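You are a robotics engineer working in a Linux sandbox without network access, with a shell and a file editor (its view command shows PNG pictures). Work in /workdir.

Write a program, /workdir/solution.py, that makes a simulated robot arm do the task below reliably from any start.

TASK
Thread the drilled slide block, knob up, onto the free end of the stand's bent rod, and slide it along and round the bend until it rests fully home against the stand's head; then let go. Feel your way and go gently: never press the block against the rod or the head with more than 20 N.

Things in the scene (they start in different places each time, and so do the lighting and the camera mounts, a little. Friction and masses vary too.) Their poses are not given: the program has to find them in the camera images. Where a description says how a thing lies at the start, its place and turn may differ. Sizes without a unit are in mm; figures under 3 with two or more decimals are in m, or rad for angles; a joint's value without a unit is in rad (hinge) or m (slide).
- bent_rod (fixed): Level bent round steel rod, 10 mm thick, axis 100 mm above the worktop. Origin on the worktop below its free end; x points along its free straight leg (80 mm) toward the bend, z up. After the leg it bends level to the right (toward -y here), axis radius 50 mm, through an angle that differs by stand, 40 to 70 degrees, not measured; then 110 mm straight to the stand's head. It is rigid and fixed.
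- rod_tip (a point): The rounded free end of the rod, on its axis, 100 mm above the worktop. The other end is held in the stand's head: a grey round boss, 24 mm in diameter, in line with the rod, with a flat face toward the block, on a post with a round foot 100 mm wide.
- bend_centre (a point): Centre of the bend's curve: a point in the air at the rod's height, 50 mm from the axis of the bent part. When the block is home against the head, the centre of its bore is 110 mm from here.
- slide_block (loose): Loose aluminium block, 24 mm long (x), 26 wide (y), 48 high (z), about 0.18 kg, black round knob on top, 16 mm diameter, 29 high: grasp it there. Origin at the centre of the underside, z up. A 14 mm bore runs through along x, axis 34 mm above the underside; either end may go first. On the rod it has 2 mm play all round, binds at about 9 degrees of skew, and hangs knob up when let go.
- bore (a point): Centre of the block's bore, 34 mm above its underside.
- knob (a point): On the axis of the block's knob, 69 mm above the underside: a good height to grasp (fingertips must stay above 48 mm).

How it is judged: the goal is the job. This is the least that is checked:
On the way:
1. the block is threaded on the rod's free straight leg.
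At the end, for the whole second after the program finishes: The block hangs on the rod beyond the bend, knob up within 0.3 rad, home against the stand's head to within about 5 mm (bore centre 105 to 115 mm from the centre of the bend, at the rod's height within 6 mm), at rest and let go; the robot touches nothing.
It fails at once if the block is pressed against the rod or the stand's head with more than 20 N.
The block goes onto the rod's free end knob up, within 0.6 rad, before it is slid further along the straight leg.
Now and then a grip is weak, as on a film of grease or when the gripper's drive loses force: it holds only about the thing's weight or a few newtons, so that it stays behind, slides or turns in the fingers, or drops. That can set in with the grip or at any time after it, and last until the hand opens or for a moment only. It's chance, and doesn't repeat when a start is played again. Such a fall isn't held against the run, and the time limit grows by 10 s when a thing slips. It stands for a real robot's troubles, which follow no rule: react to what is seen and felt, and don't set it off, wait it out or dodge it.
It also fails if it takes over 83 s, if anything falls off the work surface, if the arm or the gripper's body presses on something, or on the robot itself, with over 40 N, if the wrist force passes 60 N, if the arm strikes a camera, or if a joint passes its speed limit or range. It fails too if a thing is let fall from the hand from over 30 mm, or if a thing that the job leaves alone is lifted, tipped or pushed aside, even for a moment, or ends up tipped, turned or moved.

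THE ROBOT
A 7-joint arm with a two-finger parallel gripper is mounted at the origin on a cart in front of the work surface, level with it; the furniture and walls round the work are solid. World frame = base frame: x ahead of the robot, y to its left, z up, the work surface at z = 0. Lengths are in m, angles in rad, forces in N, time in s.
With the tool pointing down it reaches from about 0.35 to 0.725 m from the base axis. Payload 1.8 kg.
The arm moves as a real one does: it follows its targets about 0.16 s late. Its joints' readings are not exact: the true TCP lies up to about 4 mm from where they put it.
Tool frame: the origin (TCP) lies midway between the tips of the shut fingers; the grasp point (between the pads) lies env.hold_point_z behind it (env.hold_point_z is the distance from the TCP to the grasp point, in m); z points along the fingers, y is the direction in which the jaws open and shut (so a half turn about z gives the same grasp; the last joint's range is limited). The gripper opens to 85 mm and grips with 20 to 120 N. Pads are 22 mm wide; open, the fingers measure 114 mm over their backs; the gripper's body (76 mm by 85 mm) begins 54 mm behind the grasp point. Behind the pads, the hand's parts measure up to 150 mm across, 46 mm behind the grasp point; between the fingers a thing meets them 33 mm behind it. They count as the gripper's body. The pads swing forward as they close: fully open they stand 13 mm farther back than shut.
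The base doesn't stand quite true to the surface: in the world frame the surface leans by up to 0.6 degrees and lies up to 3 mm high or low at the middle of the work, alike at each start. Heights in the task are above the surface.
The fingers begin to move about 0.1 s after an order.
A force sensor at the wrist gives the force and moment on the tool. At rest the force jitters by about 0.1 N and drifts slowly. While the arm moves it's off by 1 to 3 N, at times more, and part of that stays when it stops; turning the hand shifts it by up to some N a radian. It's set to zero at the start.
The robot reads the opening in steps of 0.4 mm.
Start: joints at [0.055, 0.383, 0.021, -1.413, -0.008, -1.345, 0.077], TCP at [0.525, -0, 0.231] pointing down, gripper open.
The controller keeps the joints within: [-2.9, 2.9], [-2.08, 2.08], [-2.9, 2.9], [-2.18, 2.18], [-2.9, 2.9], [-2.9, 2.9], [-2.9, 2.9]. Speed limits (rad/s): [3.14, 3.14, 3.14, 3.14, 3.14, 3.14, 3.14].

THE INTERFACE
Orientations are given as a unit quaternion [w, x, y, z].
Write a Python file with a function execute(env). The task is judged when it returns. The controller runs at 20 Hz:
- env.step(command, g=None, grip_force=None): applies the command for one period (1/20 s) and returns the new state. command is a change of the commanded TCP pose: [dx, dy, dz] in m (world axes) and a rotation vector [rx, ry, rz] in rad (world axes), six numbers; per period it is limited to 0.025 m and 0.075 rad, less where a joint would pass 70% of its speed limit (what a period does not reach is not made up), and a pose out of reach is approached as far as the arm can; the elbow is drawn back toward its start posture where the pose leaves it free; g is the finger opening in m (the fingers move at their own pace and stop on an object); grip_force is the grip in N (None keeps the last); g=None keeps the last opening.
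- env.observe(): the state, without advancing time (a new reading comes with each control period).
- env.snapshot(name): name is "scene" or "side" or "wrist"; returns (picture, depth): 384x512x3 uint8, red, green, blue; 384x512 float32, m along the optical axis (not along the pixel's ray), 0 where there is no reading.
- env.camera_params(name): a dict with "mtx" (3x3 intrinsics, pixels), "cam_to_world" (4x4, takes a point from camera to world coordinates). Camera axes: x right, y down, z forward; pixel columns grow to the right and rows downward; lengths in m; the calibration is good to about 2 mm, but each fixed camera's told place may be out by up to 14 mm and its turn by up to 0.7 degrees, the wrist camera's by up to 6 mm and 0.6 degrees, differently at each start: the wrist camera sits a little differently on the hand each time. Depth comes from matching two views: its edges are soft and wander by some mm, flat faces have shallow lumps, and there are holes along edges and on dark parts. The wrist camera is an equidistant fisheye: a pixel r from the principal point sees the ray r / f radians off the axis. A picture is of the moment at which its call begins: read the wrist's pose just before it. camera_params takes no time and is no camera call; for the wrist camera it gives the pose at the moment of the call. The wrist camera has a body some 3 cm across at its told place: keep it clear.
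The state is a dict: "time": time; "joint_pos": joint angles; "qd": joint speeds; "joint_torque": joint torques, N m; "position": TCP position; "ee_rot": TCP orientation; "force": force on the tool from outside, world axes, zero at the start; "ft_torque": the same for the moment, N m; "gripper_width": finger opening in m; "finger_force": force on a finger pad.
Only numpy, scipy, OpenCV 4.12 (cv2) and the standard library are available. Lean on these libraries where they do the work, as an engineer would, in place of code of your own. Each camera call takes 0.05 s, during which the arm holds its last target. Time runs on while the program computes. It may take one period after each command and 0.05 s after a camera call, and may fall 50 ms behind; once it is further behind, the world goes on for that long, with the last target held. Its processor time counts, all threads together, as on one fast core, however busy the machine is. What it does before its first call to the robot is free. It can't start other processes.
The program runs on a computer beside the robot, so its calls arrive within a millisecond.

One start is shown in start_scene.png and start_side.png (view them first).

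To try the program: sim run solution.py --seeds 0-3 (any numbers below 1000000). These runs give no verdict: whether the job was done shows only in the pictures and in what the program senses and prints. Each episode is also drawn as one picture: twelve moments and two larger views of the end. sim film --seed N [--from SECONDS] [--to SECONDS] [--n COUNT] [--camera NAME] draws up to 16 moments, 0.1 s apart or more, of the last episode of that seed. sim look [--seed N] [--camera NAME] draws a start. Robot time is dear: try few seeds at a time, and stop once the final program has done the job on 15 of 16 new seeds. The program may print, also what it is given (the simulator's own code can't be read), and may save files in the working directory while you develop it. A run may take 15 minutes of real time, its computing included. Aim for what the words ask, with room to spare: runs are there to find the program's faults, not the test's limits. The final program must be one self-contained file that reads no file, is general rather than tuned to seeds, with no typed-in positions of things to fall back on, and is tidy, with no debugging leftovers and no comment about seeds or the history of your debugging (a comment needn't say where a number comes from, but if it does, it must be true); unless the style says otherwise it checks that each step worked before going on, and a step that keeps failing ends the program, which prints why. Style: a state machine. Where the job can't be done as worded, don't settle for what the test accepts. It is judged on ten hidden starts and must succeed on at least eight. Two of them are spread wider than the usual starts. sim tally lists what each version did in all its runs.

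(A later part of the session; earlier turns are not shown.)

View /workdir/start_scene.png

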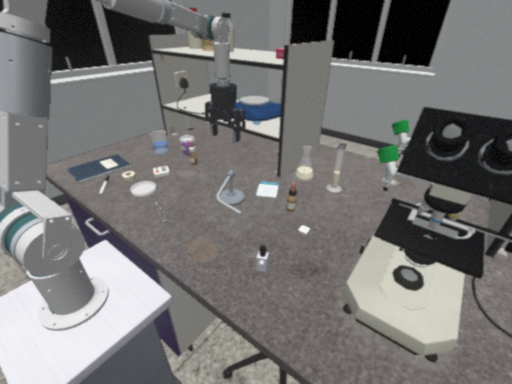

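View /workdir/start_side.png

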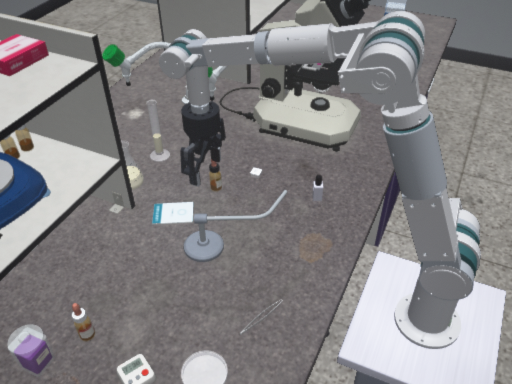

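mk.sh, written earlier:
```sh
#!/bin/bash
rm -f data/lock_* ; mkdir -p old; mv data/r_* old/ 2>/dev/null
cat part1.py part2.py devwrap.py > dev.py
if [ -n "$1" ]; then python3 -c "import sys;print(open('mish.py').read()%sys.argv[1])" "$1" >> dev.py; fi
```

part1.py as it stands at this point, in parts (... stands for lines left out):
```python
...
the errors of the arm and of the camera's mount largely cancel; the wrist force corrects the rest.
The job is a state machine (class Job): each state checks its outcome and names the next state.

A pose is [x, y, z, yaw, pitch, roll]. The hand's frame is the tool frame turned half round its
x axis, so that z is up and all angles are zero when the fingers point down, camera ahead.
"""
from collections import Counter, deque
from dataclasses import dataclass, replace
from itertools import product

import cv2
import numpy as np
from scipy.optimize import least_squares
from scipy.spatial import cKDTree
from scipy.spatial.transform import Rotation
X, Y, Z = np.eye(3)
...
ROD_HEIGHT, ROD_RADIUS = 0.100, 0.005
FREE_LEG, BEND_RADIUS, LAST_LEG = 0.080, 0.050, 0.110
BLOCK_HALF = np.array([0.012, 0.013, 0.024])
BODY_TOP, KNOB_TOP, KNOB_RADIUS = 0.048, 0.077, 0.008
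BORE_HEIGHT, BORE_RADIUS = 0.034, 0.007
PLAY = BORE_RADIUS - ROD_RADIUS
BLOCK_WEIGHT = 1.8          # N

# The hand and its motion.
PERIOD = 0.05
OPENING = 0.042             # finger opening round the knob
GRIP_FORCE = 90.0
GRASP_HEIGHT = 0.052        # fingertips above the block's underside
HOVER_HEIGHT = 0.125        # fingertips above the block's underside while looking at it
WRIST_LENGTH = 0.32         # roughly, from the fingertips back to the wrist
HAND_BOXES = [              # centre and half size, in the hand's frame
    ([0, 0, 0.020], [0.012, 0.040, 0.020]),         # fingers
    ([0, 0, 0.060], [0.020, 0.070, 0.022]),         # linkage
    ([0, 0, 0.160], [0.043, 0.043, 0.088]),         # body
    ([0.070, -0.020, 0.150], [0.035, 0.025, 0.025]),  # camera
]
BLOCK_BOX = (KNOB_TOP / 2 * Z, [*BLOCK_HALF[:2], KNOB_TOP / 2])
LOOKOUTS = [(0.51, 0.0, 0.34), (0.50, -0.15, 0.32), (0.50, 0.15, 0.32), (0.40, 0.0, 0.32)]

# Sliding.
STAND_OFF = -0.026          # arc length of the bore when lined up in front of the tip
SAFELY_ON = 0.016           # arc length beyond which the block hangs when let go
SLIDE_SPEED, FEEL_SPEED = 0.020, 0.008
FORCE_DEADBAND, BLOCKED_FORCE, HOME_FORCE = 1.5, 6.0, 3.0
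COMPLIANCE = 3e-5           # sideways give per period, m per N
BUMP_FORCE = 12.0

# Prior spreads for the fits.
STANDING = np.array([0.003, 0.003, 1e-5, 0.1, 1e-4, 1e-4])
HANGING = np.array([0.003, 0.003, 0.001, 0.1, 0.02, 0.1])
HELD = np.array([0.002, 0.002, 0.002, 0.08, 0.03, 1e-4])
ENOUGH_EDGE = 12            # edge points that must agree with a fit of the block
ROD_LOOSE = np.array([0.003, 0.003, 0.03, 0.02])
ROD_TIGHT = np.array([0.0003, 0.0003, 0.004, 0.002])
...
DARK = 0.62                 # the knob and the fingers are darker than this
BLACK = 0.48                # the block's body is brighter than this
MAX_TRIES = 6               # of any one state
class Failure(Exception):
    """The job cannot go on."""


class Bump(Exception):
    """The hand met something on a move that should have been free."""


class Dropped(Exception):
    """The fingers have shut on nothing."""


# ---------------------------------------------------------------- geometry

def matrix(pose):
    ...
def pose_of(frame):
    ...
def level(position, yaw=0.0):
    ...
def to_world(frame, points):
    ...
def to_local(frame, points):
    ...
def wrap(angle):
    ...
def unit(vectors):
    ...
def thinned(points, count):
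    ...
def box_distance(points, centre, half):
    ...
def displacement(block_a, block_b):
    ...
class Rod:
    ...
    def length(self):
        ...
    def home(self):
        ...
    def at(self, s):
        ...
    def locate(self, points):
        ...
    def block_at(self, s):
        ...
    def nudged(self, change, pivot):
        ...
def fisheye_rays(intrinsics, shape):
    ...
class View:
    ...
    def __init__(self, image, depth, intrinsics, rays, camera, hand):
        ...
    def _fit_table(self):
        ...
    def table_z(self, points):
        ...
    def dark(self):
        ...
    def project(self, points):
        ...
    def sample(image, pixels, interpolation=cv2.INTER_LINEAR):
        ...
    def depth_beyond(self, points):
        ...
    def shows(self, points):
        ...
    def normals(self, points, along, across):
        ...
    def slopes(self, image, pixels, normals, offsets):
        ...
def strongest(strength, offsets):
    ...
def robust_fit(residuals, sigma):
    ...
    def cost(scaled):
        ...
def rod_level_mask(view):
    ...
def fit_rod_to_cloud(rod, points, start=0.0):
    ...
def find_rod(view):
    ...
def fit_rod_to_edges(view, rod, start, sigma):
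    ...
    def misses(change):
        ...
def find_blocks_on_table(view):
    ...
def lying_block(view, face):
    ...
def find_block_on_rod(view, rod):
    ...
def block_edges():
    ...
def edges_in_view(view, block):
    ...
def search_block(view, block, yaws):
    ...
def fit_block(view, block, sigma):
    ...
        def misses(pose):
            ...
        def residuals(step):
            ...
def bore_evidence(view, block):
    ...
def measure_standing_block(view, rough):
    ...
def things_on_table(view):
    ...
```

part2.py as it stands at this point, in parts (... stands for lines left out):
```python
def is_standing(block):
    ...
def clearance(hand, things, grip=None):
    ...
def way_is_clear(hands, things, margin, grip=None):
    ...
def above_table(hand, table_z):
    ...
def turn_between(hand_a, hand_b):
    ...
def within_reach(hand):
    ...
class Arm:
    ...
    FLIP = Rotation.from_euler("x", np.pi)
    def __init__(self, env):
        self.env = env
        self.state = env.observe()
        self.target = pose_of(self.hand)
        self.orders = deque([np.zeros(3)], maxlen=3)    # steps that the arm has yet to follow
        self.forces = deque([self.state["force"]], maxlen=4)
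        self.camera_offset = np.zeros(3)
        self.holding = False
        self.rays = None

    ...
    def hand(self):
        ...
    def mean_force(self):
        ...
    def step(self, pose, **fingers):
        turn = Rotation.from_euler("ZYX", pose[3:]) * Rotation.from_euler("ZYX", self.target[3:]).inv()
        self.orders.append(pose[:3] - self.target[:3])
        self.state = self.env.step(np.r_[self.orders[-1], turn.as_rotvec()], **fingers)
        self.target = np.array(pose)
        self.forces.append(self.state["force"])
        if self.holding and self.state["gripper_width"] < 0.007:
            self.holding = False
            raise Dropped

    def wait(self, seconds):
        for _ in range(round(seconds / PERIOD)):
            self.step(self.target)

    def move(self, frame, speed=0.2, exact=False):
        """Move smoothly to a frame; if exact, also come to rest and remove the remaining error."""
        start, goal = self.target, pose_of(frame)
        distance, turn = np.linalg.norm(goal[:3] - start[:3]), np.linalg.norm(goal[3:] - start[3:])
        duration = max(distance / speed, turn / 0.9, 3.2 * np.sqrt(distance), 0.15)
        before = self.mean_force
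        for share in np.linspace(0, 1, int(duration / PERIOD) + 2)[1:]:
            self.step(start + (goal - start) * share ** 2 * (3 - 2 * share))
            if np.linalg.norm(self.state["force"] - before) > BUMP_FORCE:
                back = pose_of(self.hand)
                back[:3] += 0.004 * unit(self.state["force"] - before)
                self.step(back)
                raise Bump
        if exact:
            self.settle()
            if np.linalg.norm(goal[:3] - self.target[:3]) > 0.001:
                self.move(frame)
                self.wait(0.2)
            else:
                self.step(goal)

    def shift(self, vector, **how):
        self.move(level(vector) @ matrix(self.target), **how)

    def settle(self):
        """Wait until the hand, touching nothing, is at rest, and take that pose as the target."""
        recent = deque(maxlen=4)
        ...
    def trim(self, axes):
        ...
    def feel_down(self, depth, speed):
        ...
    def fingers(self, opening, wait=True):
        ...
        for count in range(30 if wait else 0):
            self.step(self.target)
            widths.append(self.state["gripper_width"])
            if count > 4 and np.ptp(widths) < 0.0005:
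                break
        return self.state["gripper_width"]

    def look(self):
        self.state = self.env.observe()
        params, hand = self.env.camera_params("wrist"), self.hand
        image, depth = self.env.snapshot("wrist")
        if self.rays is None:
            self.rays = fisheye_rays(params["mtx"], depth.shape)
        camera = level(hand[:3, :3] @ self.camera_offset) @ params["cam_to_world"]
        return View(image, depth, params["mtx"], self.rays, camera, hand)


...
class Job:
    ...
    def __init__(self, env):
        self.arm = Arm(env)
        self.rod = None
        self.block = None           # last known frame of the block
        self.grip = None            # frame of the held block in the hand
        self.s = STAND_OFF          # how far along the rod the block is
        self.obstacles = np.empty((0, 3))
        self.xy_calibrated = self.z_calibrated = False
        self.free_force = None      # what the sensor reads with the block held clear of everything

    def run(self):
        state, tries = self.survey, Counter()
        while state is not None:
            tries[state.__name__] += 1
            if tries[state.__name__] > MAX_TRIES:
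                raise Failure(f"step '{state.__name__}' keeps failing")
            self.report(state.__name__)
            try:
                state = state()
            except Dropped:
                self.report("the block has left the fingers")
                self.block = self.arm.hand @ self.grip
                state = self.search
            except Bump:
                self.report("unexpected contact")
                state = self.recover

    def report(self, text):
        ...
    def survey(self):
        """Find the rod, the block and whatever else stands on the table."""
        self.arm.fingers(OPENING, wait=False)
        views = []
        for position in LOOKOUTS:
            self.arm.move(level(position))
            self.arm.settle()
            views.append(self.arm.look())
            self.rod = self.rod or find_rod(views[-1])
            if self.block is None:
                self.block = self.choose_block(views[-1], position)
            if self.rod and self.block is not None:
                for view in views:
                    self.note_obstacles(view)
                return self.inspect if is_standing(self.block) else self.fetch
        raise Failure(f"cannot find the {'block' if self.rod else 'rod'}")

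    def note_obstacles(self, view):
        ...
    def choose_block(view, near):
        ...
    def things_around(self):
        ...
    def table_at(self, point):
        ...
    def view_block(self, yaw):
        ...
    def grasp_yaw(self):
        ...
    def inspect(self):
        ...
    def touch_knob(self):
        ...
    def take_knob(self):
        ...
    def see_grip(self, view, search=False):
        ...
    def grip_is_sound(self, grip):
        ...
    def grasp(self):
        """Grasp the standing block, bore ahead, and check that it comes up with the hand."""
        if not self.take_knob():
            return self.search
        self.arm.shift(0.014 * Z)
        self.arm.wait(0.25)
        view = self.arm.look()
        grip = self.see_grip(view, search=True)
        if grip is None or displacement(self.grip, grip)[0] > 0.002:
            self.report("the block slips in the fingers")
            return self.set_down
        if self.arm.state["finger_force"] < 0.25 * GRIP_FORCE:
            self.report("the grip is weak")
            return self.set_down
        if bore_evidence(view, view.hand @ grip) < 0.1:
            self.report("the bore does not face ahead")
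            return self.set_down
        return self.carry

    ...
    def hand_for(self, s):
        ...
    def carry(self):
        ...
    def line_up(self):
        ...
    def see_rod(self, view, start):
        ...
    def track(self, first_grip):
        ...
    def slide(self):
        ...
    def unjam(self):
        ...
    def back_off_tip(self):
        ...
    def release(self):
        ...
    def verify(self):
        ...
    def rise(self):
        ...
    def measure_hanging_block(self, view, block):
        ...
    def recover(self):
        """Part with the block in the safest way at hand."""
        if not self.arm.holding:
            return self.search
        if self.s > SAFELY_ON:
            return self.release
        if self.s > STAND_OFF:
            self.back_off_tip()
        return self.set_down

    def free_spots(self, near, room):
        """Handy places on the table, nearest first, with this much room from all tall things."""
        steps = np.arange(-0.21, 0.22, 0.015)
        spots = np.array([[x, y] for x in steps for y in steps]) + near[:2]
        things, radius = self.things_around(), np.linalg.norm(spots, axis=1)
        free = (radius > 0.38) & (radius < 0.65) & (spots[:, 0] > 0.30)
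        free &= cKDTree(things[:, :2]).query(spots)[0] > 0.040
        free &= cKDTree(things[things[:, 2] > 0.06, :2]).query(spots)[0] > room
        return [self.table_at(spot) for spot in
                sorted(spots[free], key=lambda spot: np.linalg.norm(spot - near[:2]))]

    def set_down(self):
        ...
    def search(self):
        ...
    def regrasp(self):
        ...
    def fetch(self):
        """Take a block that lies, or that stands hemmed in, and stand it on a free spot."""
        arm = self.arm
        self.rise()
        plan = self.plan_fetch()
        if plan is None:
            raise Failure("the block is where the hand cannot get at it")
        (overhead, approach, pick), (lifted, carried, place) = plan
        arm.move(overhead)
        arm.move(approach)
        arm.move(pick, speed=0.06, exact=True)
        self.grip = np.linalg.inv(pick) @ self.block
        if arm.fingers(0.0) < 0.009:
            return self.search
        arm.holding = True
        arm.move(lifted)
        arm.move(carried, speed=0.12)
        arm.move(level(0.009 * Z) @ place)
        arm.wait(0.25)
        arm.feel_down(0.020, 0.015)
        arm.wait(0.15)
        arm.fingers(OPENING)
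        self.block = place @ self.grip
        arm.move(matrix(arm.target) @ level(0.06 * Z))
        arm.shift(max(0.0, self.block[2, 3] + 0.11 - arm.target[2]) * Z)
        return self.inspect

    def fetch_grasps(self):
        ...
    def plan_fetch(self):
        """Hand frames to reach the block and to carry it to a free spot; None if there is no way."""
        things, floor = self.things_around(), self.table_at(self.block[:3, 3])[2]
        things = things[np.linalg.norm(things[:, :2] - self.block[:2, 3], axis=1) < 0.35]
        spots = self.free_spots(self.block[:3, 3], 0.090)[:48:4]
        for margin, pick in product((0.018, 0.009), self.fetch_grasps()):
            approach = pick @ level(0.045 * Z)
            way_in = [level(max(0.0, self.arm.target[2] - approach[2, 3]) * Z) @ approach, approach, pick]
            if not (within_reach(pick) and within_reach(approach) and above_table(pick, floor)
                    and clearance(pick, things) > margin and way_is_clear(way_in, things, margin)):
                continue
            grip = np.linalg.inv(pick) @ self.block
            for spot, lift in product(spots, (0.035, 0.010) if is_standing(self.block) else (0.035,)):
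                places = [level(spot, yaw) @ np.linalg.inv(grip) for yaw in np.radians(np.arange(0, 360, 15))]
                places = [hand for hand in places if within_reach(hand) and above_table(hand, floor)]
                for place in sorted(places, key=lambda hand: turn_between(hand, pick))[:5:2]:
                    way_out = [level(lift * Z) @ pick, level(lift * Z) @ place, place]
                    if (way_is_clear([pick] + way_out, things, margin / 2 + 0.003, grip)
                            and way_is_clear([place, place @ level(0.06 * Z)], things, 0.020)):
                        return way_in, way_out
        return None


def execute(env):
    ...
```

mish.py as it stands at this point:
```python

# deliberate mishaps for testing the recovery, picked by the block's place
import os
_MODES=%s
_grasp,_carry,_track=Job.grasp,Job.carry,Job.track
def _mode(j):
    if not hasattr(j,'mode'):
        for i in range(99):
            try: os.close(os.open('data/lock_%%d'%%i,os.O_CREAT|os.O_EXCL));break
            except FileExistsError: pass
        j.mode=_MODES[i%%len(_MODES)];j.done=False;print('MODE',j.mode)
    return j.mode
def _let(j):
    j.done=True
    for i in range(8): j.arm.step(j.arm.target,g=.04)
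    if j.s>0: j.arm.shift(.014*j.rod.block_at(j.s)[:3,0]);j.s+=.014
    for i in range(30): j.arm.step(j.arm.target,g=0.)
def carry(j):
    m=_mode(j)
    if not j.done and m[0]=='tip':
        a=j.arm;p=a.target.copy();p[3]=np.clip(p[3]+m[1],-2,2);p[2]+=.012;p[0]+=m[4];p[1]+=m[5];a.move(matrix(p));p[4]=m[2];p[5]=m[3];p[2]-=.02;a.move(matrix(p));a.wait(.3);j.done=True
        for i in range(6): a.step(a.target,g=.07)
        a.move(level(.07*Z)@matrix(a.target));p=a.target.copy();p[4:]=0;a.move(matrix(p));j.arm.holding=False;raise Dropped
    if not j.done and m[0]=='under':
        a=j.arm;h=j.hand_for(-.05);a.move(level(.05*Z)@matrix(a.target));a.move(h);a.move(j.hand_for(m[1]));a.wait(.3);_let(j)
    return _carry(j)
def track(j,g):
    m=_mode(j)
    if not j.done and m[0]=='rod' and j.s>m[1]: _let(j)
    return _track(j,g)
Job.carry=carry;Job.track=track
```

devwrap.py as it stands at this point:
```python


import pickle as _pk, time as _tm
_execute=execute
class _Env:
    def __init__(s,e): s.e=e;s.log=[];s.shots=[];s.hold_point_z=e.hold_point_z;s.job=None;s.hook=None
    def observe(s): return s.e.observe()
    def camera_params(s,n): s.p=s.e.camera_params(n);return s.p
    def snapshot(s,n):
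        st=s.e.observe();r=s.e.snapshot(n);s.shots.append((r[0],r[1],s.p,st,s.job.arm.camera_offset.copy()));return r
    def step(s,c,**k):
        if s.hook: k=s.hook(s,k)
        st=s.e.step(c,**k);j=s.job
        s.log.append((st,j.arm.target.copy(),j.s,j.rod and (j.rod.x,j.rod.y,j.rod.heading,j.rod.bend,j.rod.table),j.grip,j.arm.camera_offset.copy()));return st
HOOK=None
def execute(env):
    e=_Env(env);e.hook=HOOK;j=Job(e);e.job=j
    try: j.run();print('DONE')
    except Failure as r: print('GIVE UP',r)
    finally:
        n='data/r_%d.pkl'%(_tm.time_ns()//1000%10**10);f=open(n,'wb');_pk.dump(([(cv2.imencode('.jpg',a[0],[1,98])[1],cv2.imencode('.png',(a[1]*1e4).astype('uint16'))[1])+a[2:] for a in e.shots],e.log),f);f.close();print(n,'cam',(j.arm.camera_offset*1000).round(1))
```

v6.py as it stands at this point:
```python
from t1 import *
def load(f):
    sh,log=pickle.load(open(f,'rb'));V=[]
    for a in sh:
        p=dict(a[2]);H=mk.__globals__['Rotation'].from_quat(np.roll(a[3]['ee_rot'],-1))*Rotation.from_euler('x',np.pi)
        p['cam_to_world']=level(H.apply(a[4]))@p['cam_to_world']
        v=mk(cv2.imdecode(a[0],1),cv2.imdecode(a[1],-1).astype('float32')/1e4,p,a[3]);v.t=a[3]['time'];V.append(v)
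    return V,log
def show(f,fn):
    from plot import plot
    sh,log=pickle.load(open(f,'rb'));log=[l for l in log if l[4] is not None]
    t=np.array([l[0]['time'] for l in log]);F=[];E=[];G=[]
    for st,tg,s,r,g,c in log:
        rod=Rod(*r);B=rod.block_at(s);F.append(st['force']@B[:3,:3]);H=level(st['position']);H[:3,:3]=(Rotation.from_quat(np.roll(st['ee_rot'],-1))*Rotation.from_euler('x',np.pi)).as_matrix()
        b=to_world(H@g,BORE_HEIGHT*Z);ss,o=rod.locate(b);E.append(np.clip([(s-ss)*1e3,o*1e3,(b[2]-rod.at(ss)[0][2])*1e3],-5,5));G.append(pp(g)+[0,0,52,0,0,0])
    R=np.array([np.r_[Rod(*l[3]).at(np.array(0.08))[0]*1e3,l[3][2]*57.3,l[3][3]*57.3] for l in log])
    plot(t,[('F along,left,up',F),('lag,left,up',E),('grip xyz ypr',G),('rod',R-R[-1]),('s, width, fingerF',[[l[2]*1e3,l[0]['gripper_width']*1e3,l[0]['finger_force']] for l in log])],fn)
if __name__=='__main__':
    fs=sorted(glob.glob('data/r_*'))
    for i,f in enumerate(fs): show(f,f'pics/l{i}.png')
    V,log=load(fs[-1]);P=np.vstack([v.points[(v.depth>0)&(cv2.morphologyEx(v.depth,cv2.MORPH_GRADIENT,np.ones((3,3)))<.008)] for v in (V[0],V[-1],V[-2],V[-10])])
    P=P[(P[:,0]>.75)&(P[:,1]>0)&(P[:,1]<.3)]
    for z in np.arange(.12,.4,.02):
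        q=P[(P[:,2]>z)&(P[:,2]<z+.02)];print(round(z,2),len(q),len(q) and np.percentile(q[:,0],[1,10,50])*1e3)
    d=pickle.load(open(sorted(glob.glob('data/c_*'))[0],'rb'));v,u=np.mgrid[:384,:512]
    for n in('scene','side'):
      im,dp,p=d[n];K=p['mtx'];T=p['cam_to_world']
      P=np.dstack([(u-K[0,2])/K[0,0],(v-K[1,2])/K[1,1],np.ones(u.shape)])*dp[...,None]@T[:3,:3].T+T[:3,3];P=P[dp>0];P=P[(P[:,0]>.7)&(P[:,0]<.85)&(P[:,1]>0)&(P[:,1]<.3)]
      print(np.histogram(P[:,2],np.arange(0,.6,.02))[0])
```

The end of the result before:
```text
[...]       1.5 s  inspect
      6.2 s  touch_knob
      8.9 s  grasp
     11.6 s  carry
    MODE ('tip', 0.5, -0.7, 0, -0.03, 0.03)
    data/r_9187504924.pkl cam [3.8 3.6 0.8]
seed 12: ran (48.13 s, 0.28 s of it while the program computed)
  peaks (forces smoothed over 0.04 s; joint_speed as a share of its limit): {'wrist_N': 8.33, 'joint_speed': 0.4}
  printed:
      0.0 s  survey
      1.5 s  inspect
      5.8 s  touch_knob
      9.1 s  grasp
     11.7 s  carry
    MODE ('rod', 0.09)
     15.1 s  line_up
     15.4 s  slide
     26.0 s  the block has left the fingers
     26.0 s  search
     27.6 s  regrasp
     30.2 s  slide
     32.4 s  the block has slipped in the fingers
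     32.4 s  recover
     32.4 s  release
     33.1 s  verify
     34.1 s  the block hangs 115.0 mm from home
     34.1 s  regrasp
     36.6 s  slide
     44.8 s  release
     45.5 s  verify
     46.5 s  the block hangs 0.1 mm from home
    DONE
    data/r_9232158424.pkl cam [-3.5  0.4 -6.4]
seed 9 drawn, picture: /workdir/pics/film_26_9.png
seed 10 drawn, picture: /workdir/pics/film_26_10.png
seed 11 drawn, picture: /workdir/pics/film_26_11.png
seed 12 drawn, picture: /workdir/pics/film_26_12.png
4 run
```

```bash
cd /workdir; python3 -c "
from v6 import *
show('data/r_9232158424.pkl','pics/l0.png')
V,log=load('data/r_9255393570.pkl')
for l in log[::2]:
    if 7.8<l[0]['time']<11: print(round(l[0]['time'],2),l[1]*[1e3,1e3,1e3,57,57,57],l[0]['force'],round(l[0]['gripper_width']*1e3,1),round(l[0]['finger_force']))
"; sim film --seed 9 --from 7.5 --to 22 --n 16 --camera wrist;  sim film --seed 10 --from 14 --to 26 --n 12 --camera side
```

View /workdir/pics/l0.png

```text
7.9 [ 572.3 -197.7  139.2   59.7  -51.3    0. ] [0.3 0.4 0.3] 42.1 0
8.0 [ 572.3 -197.7  126.6   59.7  -51.3    0. ] [-0.3  0.2 -0.1] 42.1 0
8.1 [ 572.3 -197.7  114.3   59.7  -51.3    0. ] [-0.5 -0.3 -0.1] 42.1 0
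8.2 [ 572.3 -197.7  103.4   59.7  -51.3    0. ] [ 0.3 -0.4 -0.3] 42.1 0
8.3 [ 572.3 -197.7   95.    59.7  -51.3    0. ] [-0.1 -0.2 -0.1] 42.1 0
8.4 [ 572.3 -197.7   90.3   59.7  -51.3    0. ] [-0.4  0.1 -0.6] 42.1 0
8.5 [ 572.5 -197.3   89.3   59.7  -51.3    0. ] [-0.5  0.  -0. ] 42.1 0
8.6 [ 573.9 -194.9   87.1   59.7  -51.3    0. ] [-0.4  0.2  0.3] 42.1 0
8.7 [ 576.4 -190.6   83.2   59.7  -51.3    0. ] [-0.5  0.2  0.1] 42.1 0
8.8 [ 579.5 -185.3   78.3   59.7  -51.3    0. ] [-0.5 -0.7  0.5] 42.1 0
8.9 [ 582.8 -179.6   73.1   59.7  -51.3    0. ] [0.8 0.3 0.1] 42.1 0
9.0 [ 585.8 -174.2   68.2   59.7  -51.3    0. ] [-0.4  0.  -0.3] 42.1 0
9.1 [ 588.3 -170.    64.3   59.7  -51.3    0. ] [-0.6  0.6 -0.4] 42.1 0
9.2 [ 589.7 -167.5   62.    59.7  -51.3    0. ] [-0.5  0.1 -0.2] 42.1 0
9.3 [ 589.9 -167.2   61.7   59.7  -51.3    0. ] [-0.2  0.1 -0.1] 42.1 0
9.4 [ 589.9 -167.2   61.7   59.7  -51.3    0. ] [-0.3  0.  -0.1] 42.1 0
9.5 [ 589.9 -167.2   61.7   59.7  -51.3    0. ] [-0.4 -0.2 -0.1] 42.1 0
9.6 [ 589.9 -167.2   61.7   59.7  -51.3    0. ] [-0.5 -0.1  0. ] 42.1 0
9.7 [ 589.9 -167.2   61.7   59.7  -51.3    0. ] [-0.2  0.1 -0. ] 36.1 0
9.8 [ 589.9 -167.2   61.7   59.7  -51.3    0. ] [-0.3 -0.1  0. ] 21.2 0
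9.9 [ 589.9 -167.2   61.7   59.7  -51.3    0. ] [-0.5 -0.7  1.3] 12.0 88
10.0 [ 589.9 -167.2   61.7   59.7  -51.3    0. ] [-0.2  0.2  0.2] 12.0 88
10.1 [ 589.9 -167.2   62.2   59.7  -51.3    0. ] [0.  0.3 0. ] 12.7 74
10.2 [ 589.9 -167.2   65.6   59.7  -51.3    0. ] [-0.1 -0.4  0.1] 15.6 7
10.3 [ 589.9 -167.2   69.7   59.7  -51.3    0. ] [ 0.2 -0.5 -1.2] 15.6 6
10.4 [ 589.9 -167.2   71.7   59.7  -51.3    0. ] [ 0.1  0.  -0.6] 15.6 5
10.5 [ 587.5 -167.9   71.7   59.7  -51.3   -0. ] [-0.1  0.4 -0.7] 15.6 6
10.6 [ 580.8 -169.8   71.7   59.8  -51.3   -0. ] [ 0.3  0.2 -0.4] 15.2 7
10.7 [ 570.8 -172.6   71.8   60.   -51.3   -0. ] [ 0.3  0.4 -0.2] 14.9 7
10.8 [ 558.4 -176.2   71.8   60.2  -51.3   -0. ] [-0.4 -0.1 -0.6] 2.5 0
10.9 [ 551.6 -178.1   71.9   60.3  -51.3   -0. ] [-0.1 -0.2  0.2] 0.0 0
picture: /workdir/pics/part_0_9.png
picture: /workdir/pics/part_1_10.png
```

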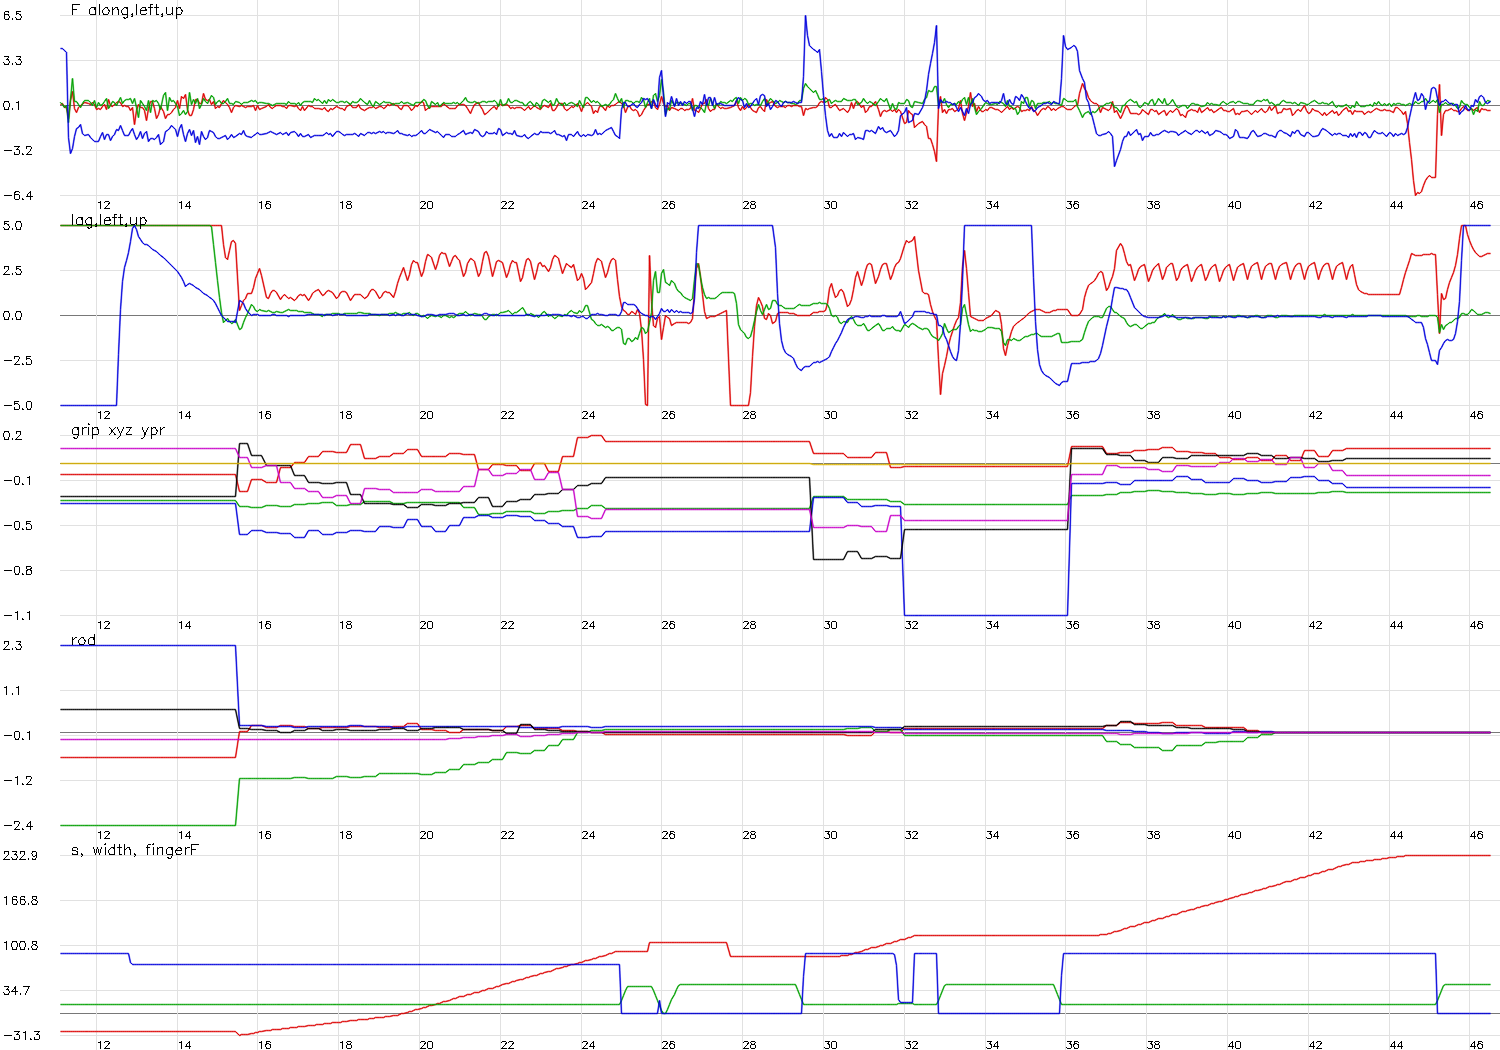

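View /workdir/pics/part_1_10.png

```bash
cd /workdir; sim tally; sed -n '/def slide/,/def rise/p' part2.py
```

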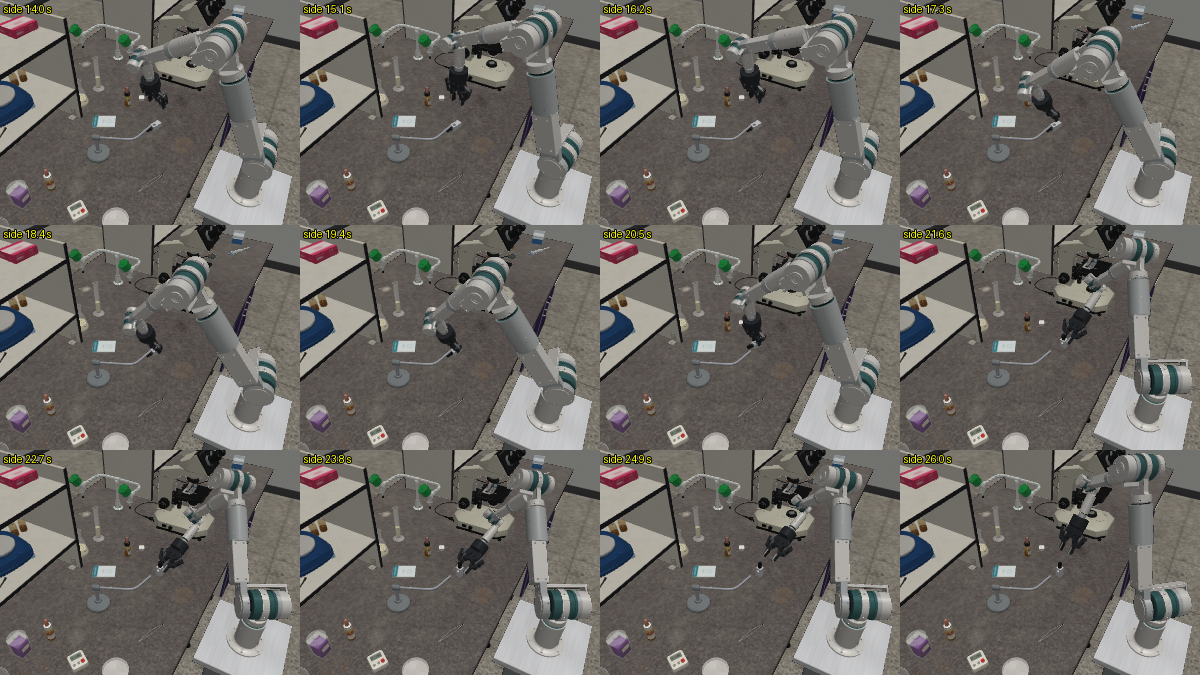

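```text
version 1, cap.py: 8 runs, on seeds 0-7; peak wrist force 0 N, highest fall 0 mm, largest shift of a thing to be left alone 0 mm
version 2, cap2.py: 3 runs, on seeds 0-2; peak wrist force 10 N, highest fall 0 mm, largest shift of a thing to be left alone 0 mm
version 3, dev.py: 3 runs, on seeds 0-2; peak wrist force 9 N, highest fall 0 mm, largest shift of a thing to be left alone 0 mm
version 4, dev.py: 4 runs, on seeds 4-7; peak wrist force 13 N, highest fall 0 mm, largest shift of a thing to be left alone 0 mm
version 5, dev.py: 4 runs, on seeds 8-11; peak wrist force 10 N, highest fall 37 mm, largest shift of a thing to be left alone 0 mm
version 6, dev.py: 4 runs, on seeds 9-12; peak wrist force 8 N, highest fall 4 mm, largest shift of a thing to be left alone 0 mm
The program as it stands hasn't run.
    def slide(self):
        """Follow the rod to the head, giving way to sideways forces and slowing as they grow."""
        arm, first_grip = self.arm, self.grip
        give = np.zeros(2)          # offset from the seen axis: left, up
        drag = deque([0.0], maxlen=20)
        speed, doubts, stalled = 0.0, 0, 0
        for count in range(1200):
            near_head = self.s > self.rod.home - 0.009      # where the head hides the block's front
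            if doubts or count % 6 == 5 and not near_head:
                doubts = 0 if self.track(first_grip) else doubts + 1
                if doubts > 1:
                    self.report("the block has slipped in the fingers")
                    return self.recover
            axes = self.rod.block_at(self.s)[:3, :3]
            force = (arm.state["force"] - self.free_force) @ axes
            resistance, side = -force[0], force[1:]
            at_head = self.s > self.rod.home - 0.005
            if at_head and resistance - np.median(drag) > HOME_FORCE:
                arm.shift((arm.state["position"] - arm.target[:3]) @ axes[:, 0] * axes[:, 0])
                return self.release
            if self.s > self.rod.home + 0.006:
                self.report("no firm stop felt at the head")
                return self.release
            if not at_head:
                drag.append(resistance)

            pressure = np.linalg.norm(side)
            if pressure > FORCE_DEADBAND:
                give = np.clip(give + COMPLIANCE * side * (1 - FORCE_DEADBAND / pressure), -0.006, 0.006)
            else:
                arm.trim(axes[:, 1:])
            entering = STAND_OFF < self.s < -0.004
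            wanted = FEEL_SPEED if entering or near_head else SLIDE_SPEED
            wanted *= np.clip((BLOCKED_FORCE - max(resistance, 0.7 * pressure)) / 3.0, -0.5, 1.0)
            speed = min(0.0 if doubts else wanted, speed + 0.002)
            stalled = stalled + 1 if speed < 0.002 else 0
            if stalled > 30 or np.linalg.norm(force) > BUMP_FORCE:
                return self.unjam
            self.s += speed * PERIOD

            goal = pose_of(level(axes[:, 1:] @ give) @ self.hand_for(self.s))
            limit = np.array([0.0015, 0.0015, 0.0004, 0.03, 0.005, 0.005])
            arm.step(arm.target + np.clip(goal - arm.target, -limit, limit))
        raise Failure("the block makes no headway along the rod")

    def unjam(self):
        """The block won't go on: back off and measure afresh."""
        if self.s < SAFELY_ON + 0.004:
            self.back_off_tip()
            return self.line_up
        self.arm.shift(-0.003 * self.rod.block_at(self.s)[:3, 0])
        return self.release

    def back_off_tip(self):
        self.arm.shift((STAND_OFF - 0.010 - self.s) * self.rod.block_at(0.0)[:3, 0], speed=0.03)
        self.s = STAND_OFF

    def release(self):
        """Lower the block onto the rod and let go."""
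        self.arm.shift(-0.75 * PLAY * Z)
        self.arm.wait(0.15)
        self.block = self.rod.block_at(self.s)
        self.arm.fingers(OPENING)
        return self.verify

    def verify(self):
        """Rise clear of the block and see whether it hangs home against the head."""
        self.rise()
        self.arm.wait(0.3)
        view = self.arm.look()
        block = find_block_on_rod(view, self.rod)
        if block is None:
            return self.search
        if not self.measure_hanging_block(view, block):
            return self.search
        gap = self.rod.home - self.s
        self.report(f"the block hangs {1000 * gap:.1f} mm from home")
        return None if gap < 0.003 else self.regrasp

    # ---- getting the block back after a slip

    def rise(self):
```

```bash
cd /workdir; python3 - <<'E'
def sub(s,a,b):
    assert s.count(a)==1,(s.count(a),a)
    return s.replace(a,b)
def between(s,a,b,new):
    i=s.index(a);j=s.index(b,i);return s[:i]+new+s[j:]
s=open('part1.py').read()
s=sub(s,'''class Dropped(Exception):''','''class WeakGrip(Exception):
    """The fingers have lost most of their force."""


class Dropped(Exception):''')
s=sub(s,"SLIDE_SPEED, FEEL_SPEED = 0.020, 0.008","SLIDE_SPEED, FEEL_SPEED = 0.018, 0.008")
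s=sub(s,"FORCE_DEADBAND, BLOCKED_FORCE, HOME_FORCE = 1.5, 6.0, 3.0","""FORCE_DEADBAND = 1.5        # sideways force that is put down to the sensor
HOME_FORCE = 3.0            # rise in resistance that marks the head
BLOCKED_FORCE = 6.0         # at which the block is no longer pushed on
JAM_FORCE = 9.0             # at which it is drawn back""")
s=sub(s,"BUMP_FORCE = 12.0\n","")
s=sub(s,"GRIP_FORCE = 90.0\n","GRIP_FORCE = 90.0\nBUMP_FORCE = 10.0           # stops a move through free space\n")
s=sub(s,"WRIST_LENGTH = 0.32         # roughly, from the fingertips back to the wrist\n","WRIST_LENGTH = 0.32         # roughly, from the fingertips back to the wrist\nWRIST_ROOM = 0.12           # kept between the wrist and the furniture when the hand is tilted\n")
open('part1.py','w').write(s)

s=open('part2.py').read()
s=sub(s,'''        self.holding = False
        self.rays''','''        self.holding = self.grip_firm = False
        self.rays''')
s=sub(s,'''            raise Dropped
''','''            raise Dropped
        was_firm = self.grip_firm
        self.grip_firm = self.holding and self.state["finger_force"] > 0.3 * GRIP_FORCE
        if self.holding and was_firm and not self.grip_firm:
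            raise WeakGrip
''')
s=sub(s,"def move(self, frame, speed=0.2, exact=False):","def move(self, frame, speed=0.2, exact=False, limit=BUMP_FORCE):")
s=between(s,"            if np.linalg.norm(self.state[\"force\"] - before) > BUMP","        if exact",'''            if np.linalg.norm(self.state["force"] - before) > limit:
                self.give_way(self.state["force"] - before)
                raise Bump
''')
s=sub(s,"    def shift(self",'''    def give_way(self, force):
        """Stop where the hand is and retreat a little with the force on it."""
        self.step(np.r_[self.state["position"] + 0.001 * unit(force), self.target[3:]])
        self.wait(0.25)

    def shift(self''')
s=sub(s,'''    def look(self):''','''    def furniture(self):
        """Points of the tall things round the work, from the fixed cameras; the arm is left out."""
        clouds = []
        for name in ("scene", "side"):
            params, depth = self.env.camera_params(name), self.env.snapshot(name)[1]
            smooth = (depth > 0) & (cv2.morphologyEx(depth, cv2.MORPH_GRADIENT, np.ones((3, 3))) < 0.03)
            rows, cols = np.nonzero(smooth[::3, ::3])
            rays = np.c_[3 * cols, 3 * rows, np.ones(len(rows))] @ np.linalg.inv(params["mtx"]).T
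            clouds.append(to_world(params["cam_to_world"], rays * depth[3 * rows, 3 * cols, None]))
        points = np.vstack(clouds)
        arm = np.linspace([-0.05, 0], self.target[:2], 12)
        return points[(points[:, 2] > 0.14) & (cKDTree(arm).query(points[:, :2])[0] > 0.19)]

    def look(self):''')
s=sub(s,'''        self.obstacles = np.empty((0, 3))
''','''        self.obstacles = np.empty((0, 3))
        self.furniture = None
''')
s=sub(s,'''        views = []
''','''        self.furniture = self.arm.furniture()
        views = []
''')
s=sub(s,'''            except Bump:
''','''            except WeakGrip:
                self.report("the grip has gone weak")
                state = self.recover
            except Bump:
''')
s=sub(s,'''        if self.arm.state["finger_force"] < 0.25 * GRIP_FORCE:''','''        if not self.arm.grip_firm:''')
s=sub(s,'''            if stalled > 30 or np.linalg.norm(force) > BUMP_FORCE:
                return self.unjam
''','''            if stalled > 30 or np.linalg.norm(force) > JAM_FORCE:
                arm.give_way(axes @ force)
                return self.unjam
''')
s=between(s,"    def unjam","    def verify",'''    def unjam(self):
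        """The block won't go on: measure afresh, in front of the tip or after letting it hang."""
        if self.s > SAFELY_ON:
            return self.release
        self.creep_to(STAND_OFF - 0.004)
        return self.line_up

    def creep_to(self, s):
        """Move straight along the free leg, stopping at any resistance."""
        along = self.rod.block_at(0.0)[:3, 0]
        self.arm.shift((s - self.s) * along, speed=0.012, limit=BLOCKED_FORCE)
        self.s = s

    def release(self):
        """Lower the block until the rod bears it, and let go."""
        arm = self.arm
        for _ in range(6):
            if arm.state["force"][2] - self.free_force[2] > BLOCK_WEIGHT / 2:
                break
            arm.step(arm.target - np.r_[PLAY / 7 * Z, 0, 0, 0])
        arm.wait(0.15)
        self.block = self.rod.block_at(self.s)
        arm.fingers(OPENING)
        return self.verify

''')
s=between(s,"        if self.s > SAFELY_ON:\n            return self.release\n        if self.s > STAND","    def free_spots",'''        if PLAY < self.s < SAFELY_ON:
            with suppress(Bump):
                self.creep_to(SAFELY_ON)
        if self.s >= SAFELY_ON:
            return self.release
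        if self.s > STAND_OFF:
            self.creep_to(STAND_OFF)
        return self.set_down

''')
s=between(s,"        arm.move(lifted)","        arm.move(matrix(arm.target) @ level(0.06",'''        try:
            arm.move(lifted)
            arm.move(carried, speed=0.12)
            arm.move(level(0.009 * Z) @ place)
            arrived = True
        except (WeakGrip, Bump):
            arrived = False
        arm.wait(0.25)
        arm.feel_down(0.020 if arrived else 0.045, 0.015)
        arm.wait(0.15)
        arm.fingers(OPENING)
        self.block = matrix(arm.target) @ self.grip
''')
s=sub(s,'''        arm.shift(max(0.0, self.block[2, 3] + 0.11 - arm.target[2]) * Z)
        return self.inspect
''','''        if not arrived:
            return self.search
        arm.shift(max(0.0, self.block[2, 3] + 0.11 - arm.target[2]) * Z)
        return self.inspect
''')
s=sub(s,'''        for margin, pick in product(''','''        furniture = cKDTree(self.furniture)

        def feasible(hand):
            return (within_reach(hand) and above_table(hand, floor)
                    and furniture.query(to_world(hand, WRIST_LENGTH * Z))[0] > WRIST_ROOM)

        for margin, pick in product(''')
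s=sub(s,'''            if not (within_reach(pick) and within_reach(approach) and above_table(pick, floor)
                    and clearance(pick, things) > margin and way_is_clear(way_in, things, margin)):''','''            if not (feasible(pick) and feasible(approach) and way_is_clear(way_in[::-1], things, margin)):''')
s=sub(s,"if within_reach(hand) and above_table(hand, floor)]","if feasible(hand) and feasible(hand @ level(0.06 * Z))]")
open('part2.py','w').write(s)
s=open('part1.py').read();s=sub(s,"from dataclasses","from contextlib import suppress\nfrom dataclasses");open('part1.py','w').write(s)
s=open('devwrap.py').read()
s=s.replace("        st=s.e.observe();r=","        if n!='wrist': return s.e.snapshot(n)\n        st=s.e.observe();r=")
s=s.replace("try: j.run();print('DONE')","""try:
        j.run();print('DONE');o=[]
        for i in range(10):
            v=j.arm.look();b=j.block;w=v.dark&(np.abs(v.height-.141)<.006)&(np.linalg.norm(v.points[...,:2]-b[:2,3],axis=2)<.015)
            m=v.grey<.5*v.table_grey;c=v.project(to_world(b,.077*Z)).astype(int);m=m[c[1]-22:c[1]+22,c[0]-22:c[0]+22];o.append(np.nonzero(m)[1].mean()+c[0]-v.project(to_world(b,.077*Z))[0]-22)
        print('swing px',np.round(o,2))""")
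open('devwrap.py','w').write(s)
s=open('mish.py').read()
s+='''
_hf=Job.hand_for;_sl=Job.slide
def slide(j):
    m=_mode(j)
    if m[0]=='off' and not j.done:
        j.done=True;j.hand_for=lambda s:_hf(j,s)@matrix(np.array(m[1]));j.arm.move(j.hand_for(j.s));j.arm.wait(.4)
        try: return _sl(j)
        finally: del j.hand_for
    return _sl(j)
Job.slide=slide
'''
open('mish.py','w').write(s)
E
./mk.sh "[('off',(0,.004,0,0,0,0)),('off',(0,0,.004,.06,0,0)),('off',(0,-.006,-.005,0,0,0)),('under',-.012)]"; sim run dev.py --seeds 13-16; python3 -c "
from v6 import *
for i,f in enumerate(sorted(glob.glob('data/r_*'))): show(f,f'pics/l{i}.png');print(i,f)"
```

```text
seed 13: ran (22.97 s, 0.33 s of it while the program computed)
  peaks (forces smoothed over 0.04 s; joint_speed as a share of its limit): {'wrist_N': 21.39, 'joint_speed': 0.39}
  printed:
      0.0 s  survey
      1.6 s  inspect
      5.8 s  touch_knob
      9.9 s  grasp
     11.0 s  unexpected contact
     11.0 s  recover
     11.0 s  search
     11.9 s  unexpected contact
     11.9 s  recover
     11.9 s  search
     13.6 s  inspect
     14.6 s  grasp
     17.4 s  carry
    MODE ('under', -0.012)
     21.3 s  the grip has gone weak
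     21.3 s  recover
     21.3 s  set_down
    GIVE UP there is no room to put the block down
    data/r_9393533520.pkl cam [-2.   4.7 -5.2]
seed 14: ran (55.65 s, 0.4 s of it while the program computed)
  peaks (forces smoothed over 0.04 s; joint_speed as a share of its limit): {'wrist_N': 25.32, 'joint_speed': 0.4}
  printed:
      0.0 s  survey
      1.6 s  inspect
      5.8 s  touch_knob
      9.8 s  grasp
     10.9 s  unexpected contact
     10.9 s  recover
     10.9 s  search
     11.8 s  unexpected contact
     11.8 s  recover
     11.8 s  search
     13.5 s  inspect
     14.5 s  grasp
     17.4 s  carry
    MODE ('off', (0, -0.006, -0.005, 0, 0, 0))
     20.5 s  line_up
     21.2 s  slide
     28.0 s  unjam
     30.4 s  line_up
     31.5 s  slide
     51.7 s  release
     52.4 s  verify
     53.4 s  the block hangs -0.3 mm from home
    DONE
    swing px [5.84 5.77 5.71 5.78 5.91 5.86 5.75 5.8  5.76 5.7 ]
    data/r_9445236252.pkl cam [ 0.8  2.1 -4.1]
seed 15: ran (41.02 s, 0.32 s of it while the program computed)
  peaks (forces smoothed over 0.04 s; joint_speed as a share of its limit): {'wrist_N': 9.55, 'joint_speed': 0.38}
  printed:
      0.0 s  survey
      1.6 s  inspect
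      6.0 s  touch_knob
      9.2 s  grasp
     11.8 s  carry
    MODE ('off', (0, 0, 0.004, 0.06, 0, 0))
     15.8 s  line_up
     16.3 s  slide
     37.2 s  release
     37.9 s  verify
     38.9 s  the block hangs 0.0 mm from home
    DONE
    swing px [6.3  6.37 6.27 5.97 6.32 6.2  6.13 6.23 6.3  6.25]
    data/r_9441145134.pkl cam [-1.1 -4.8 -5. ]
seed 16: ran (39.01 s, 0.31 s of it while the program computed)
  peaks (forces smoothed over 0.04 s; joint_speed as a share of its limit): {'wrist_N': 7.34, 'joint_speed': 0.39}
  printed:
      0.0 s  survey
      1.6 s  inspect
      5.6 s  touch_knob
      9.4 s  grasp
     12.4 s  carry
    MODE ('off', (0, 0.004, 0, 0, 0, 0))
     14.3 s  line_up
     14.8 s  slide
     35.1 s  release
     35.8 s  verify
     36.9 s  the block hangs 0.6 mm from home
    DONE
    swing px [3.68 3.58 3.59 3.49 3.71 3.69 3.61 3.66 3.69 3.69]
    data/r_9426066623.pkl cam [ 2.4  0.4 -3.9]
seed 13 drawn, picture: /workdir/pics/film_30_13.png
seed 14 drawn, picture: /workdir/pics/film_30_14.png
seed 15 drawn, picture: /workdir/pics/film_30_15.png
seed 16 drawn, picture: /workdir/pics/film_30_16.png
4 run
0 data/r_9393533520.pkl
1 data/r_9426066623.pkl
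2 data/r_9441145134.pkl
3 data/r_9445236252.pkl
```

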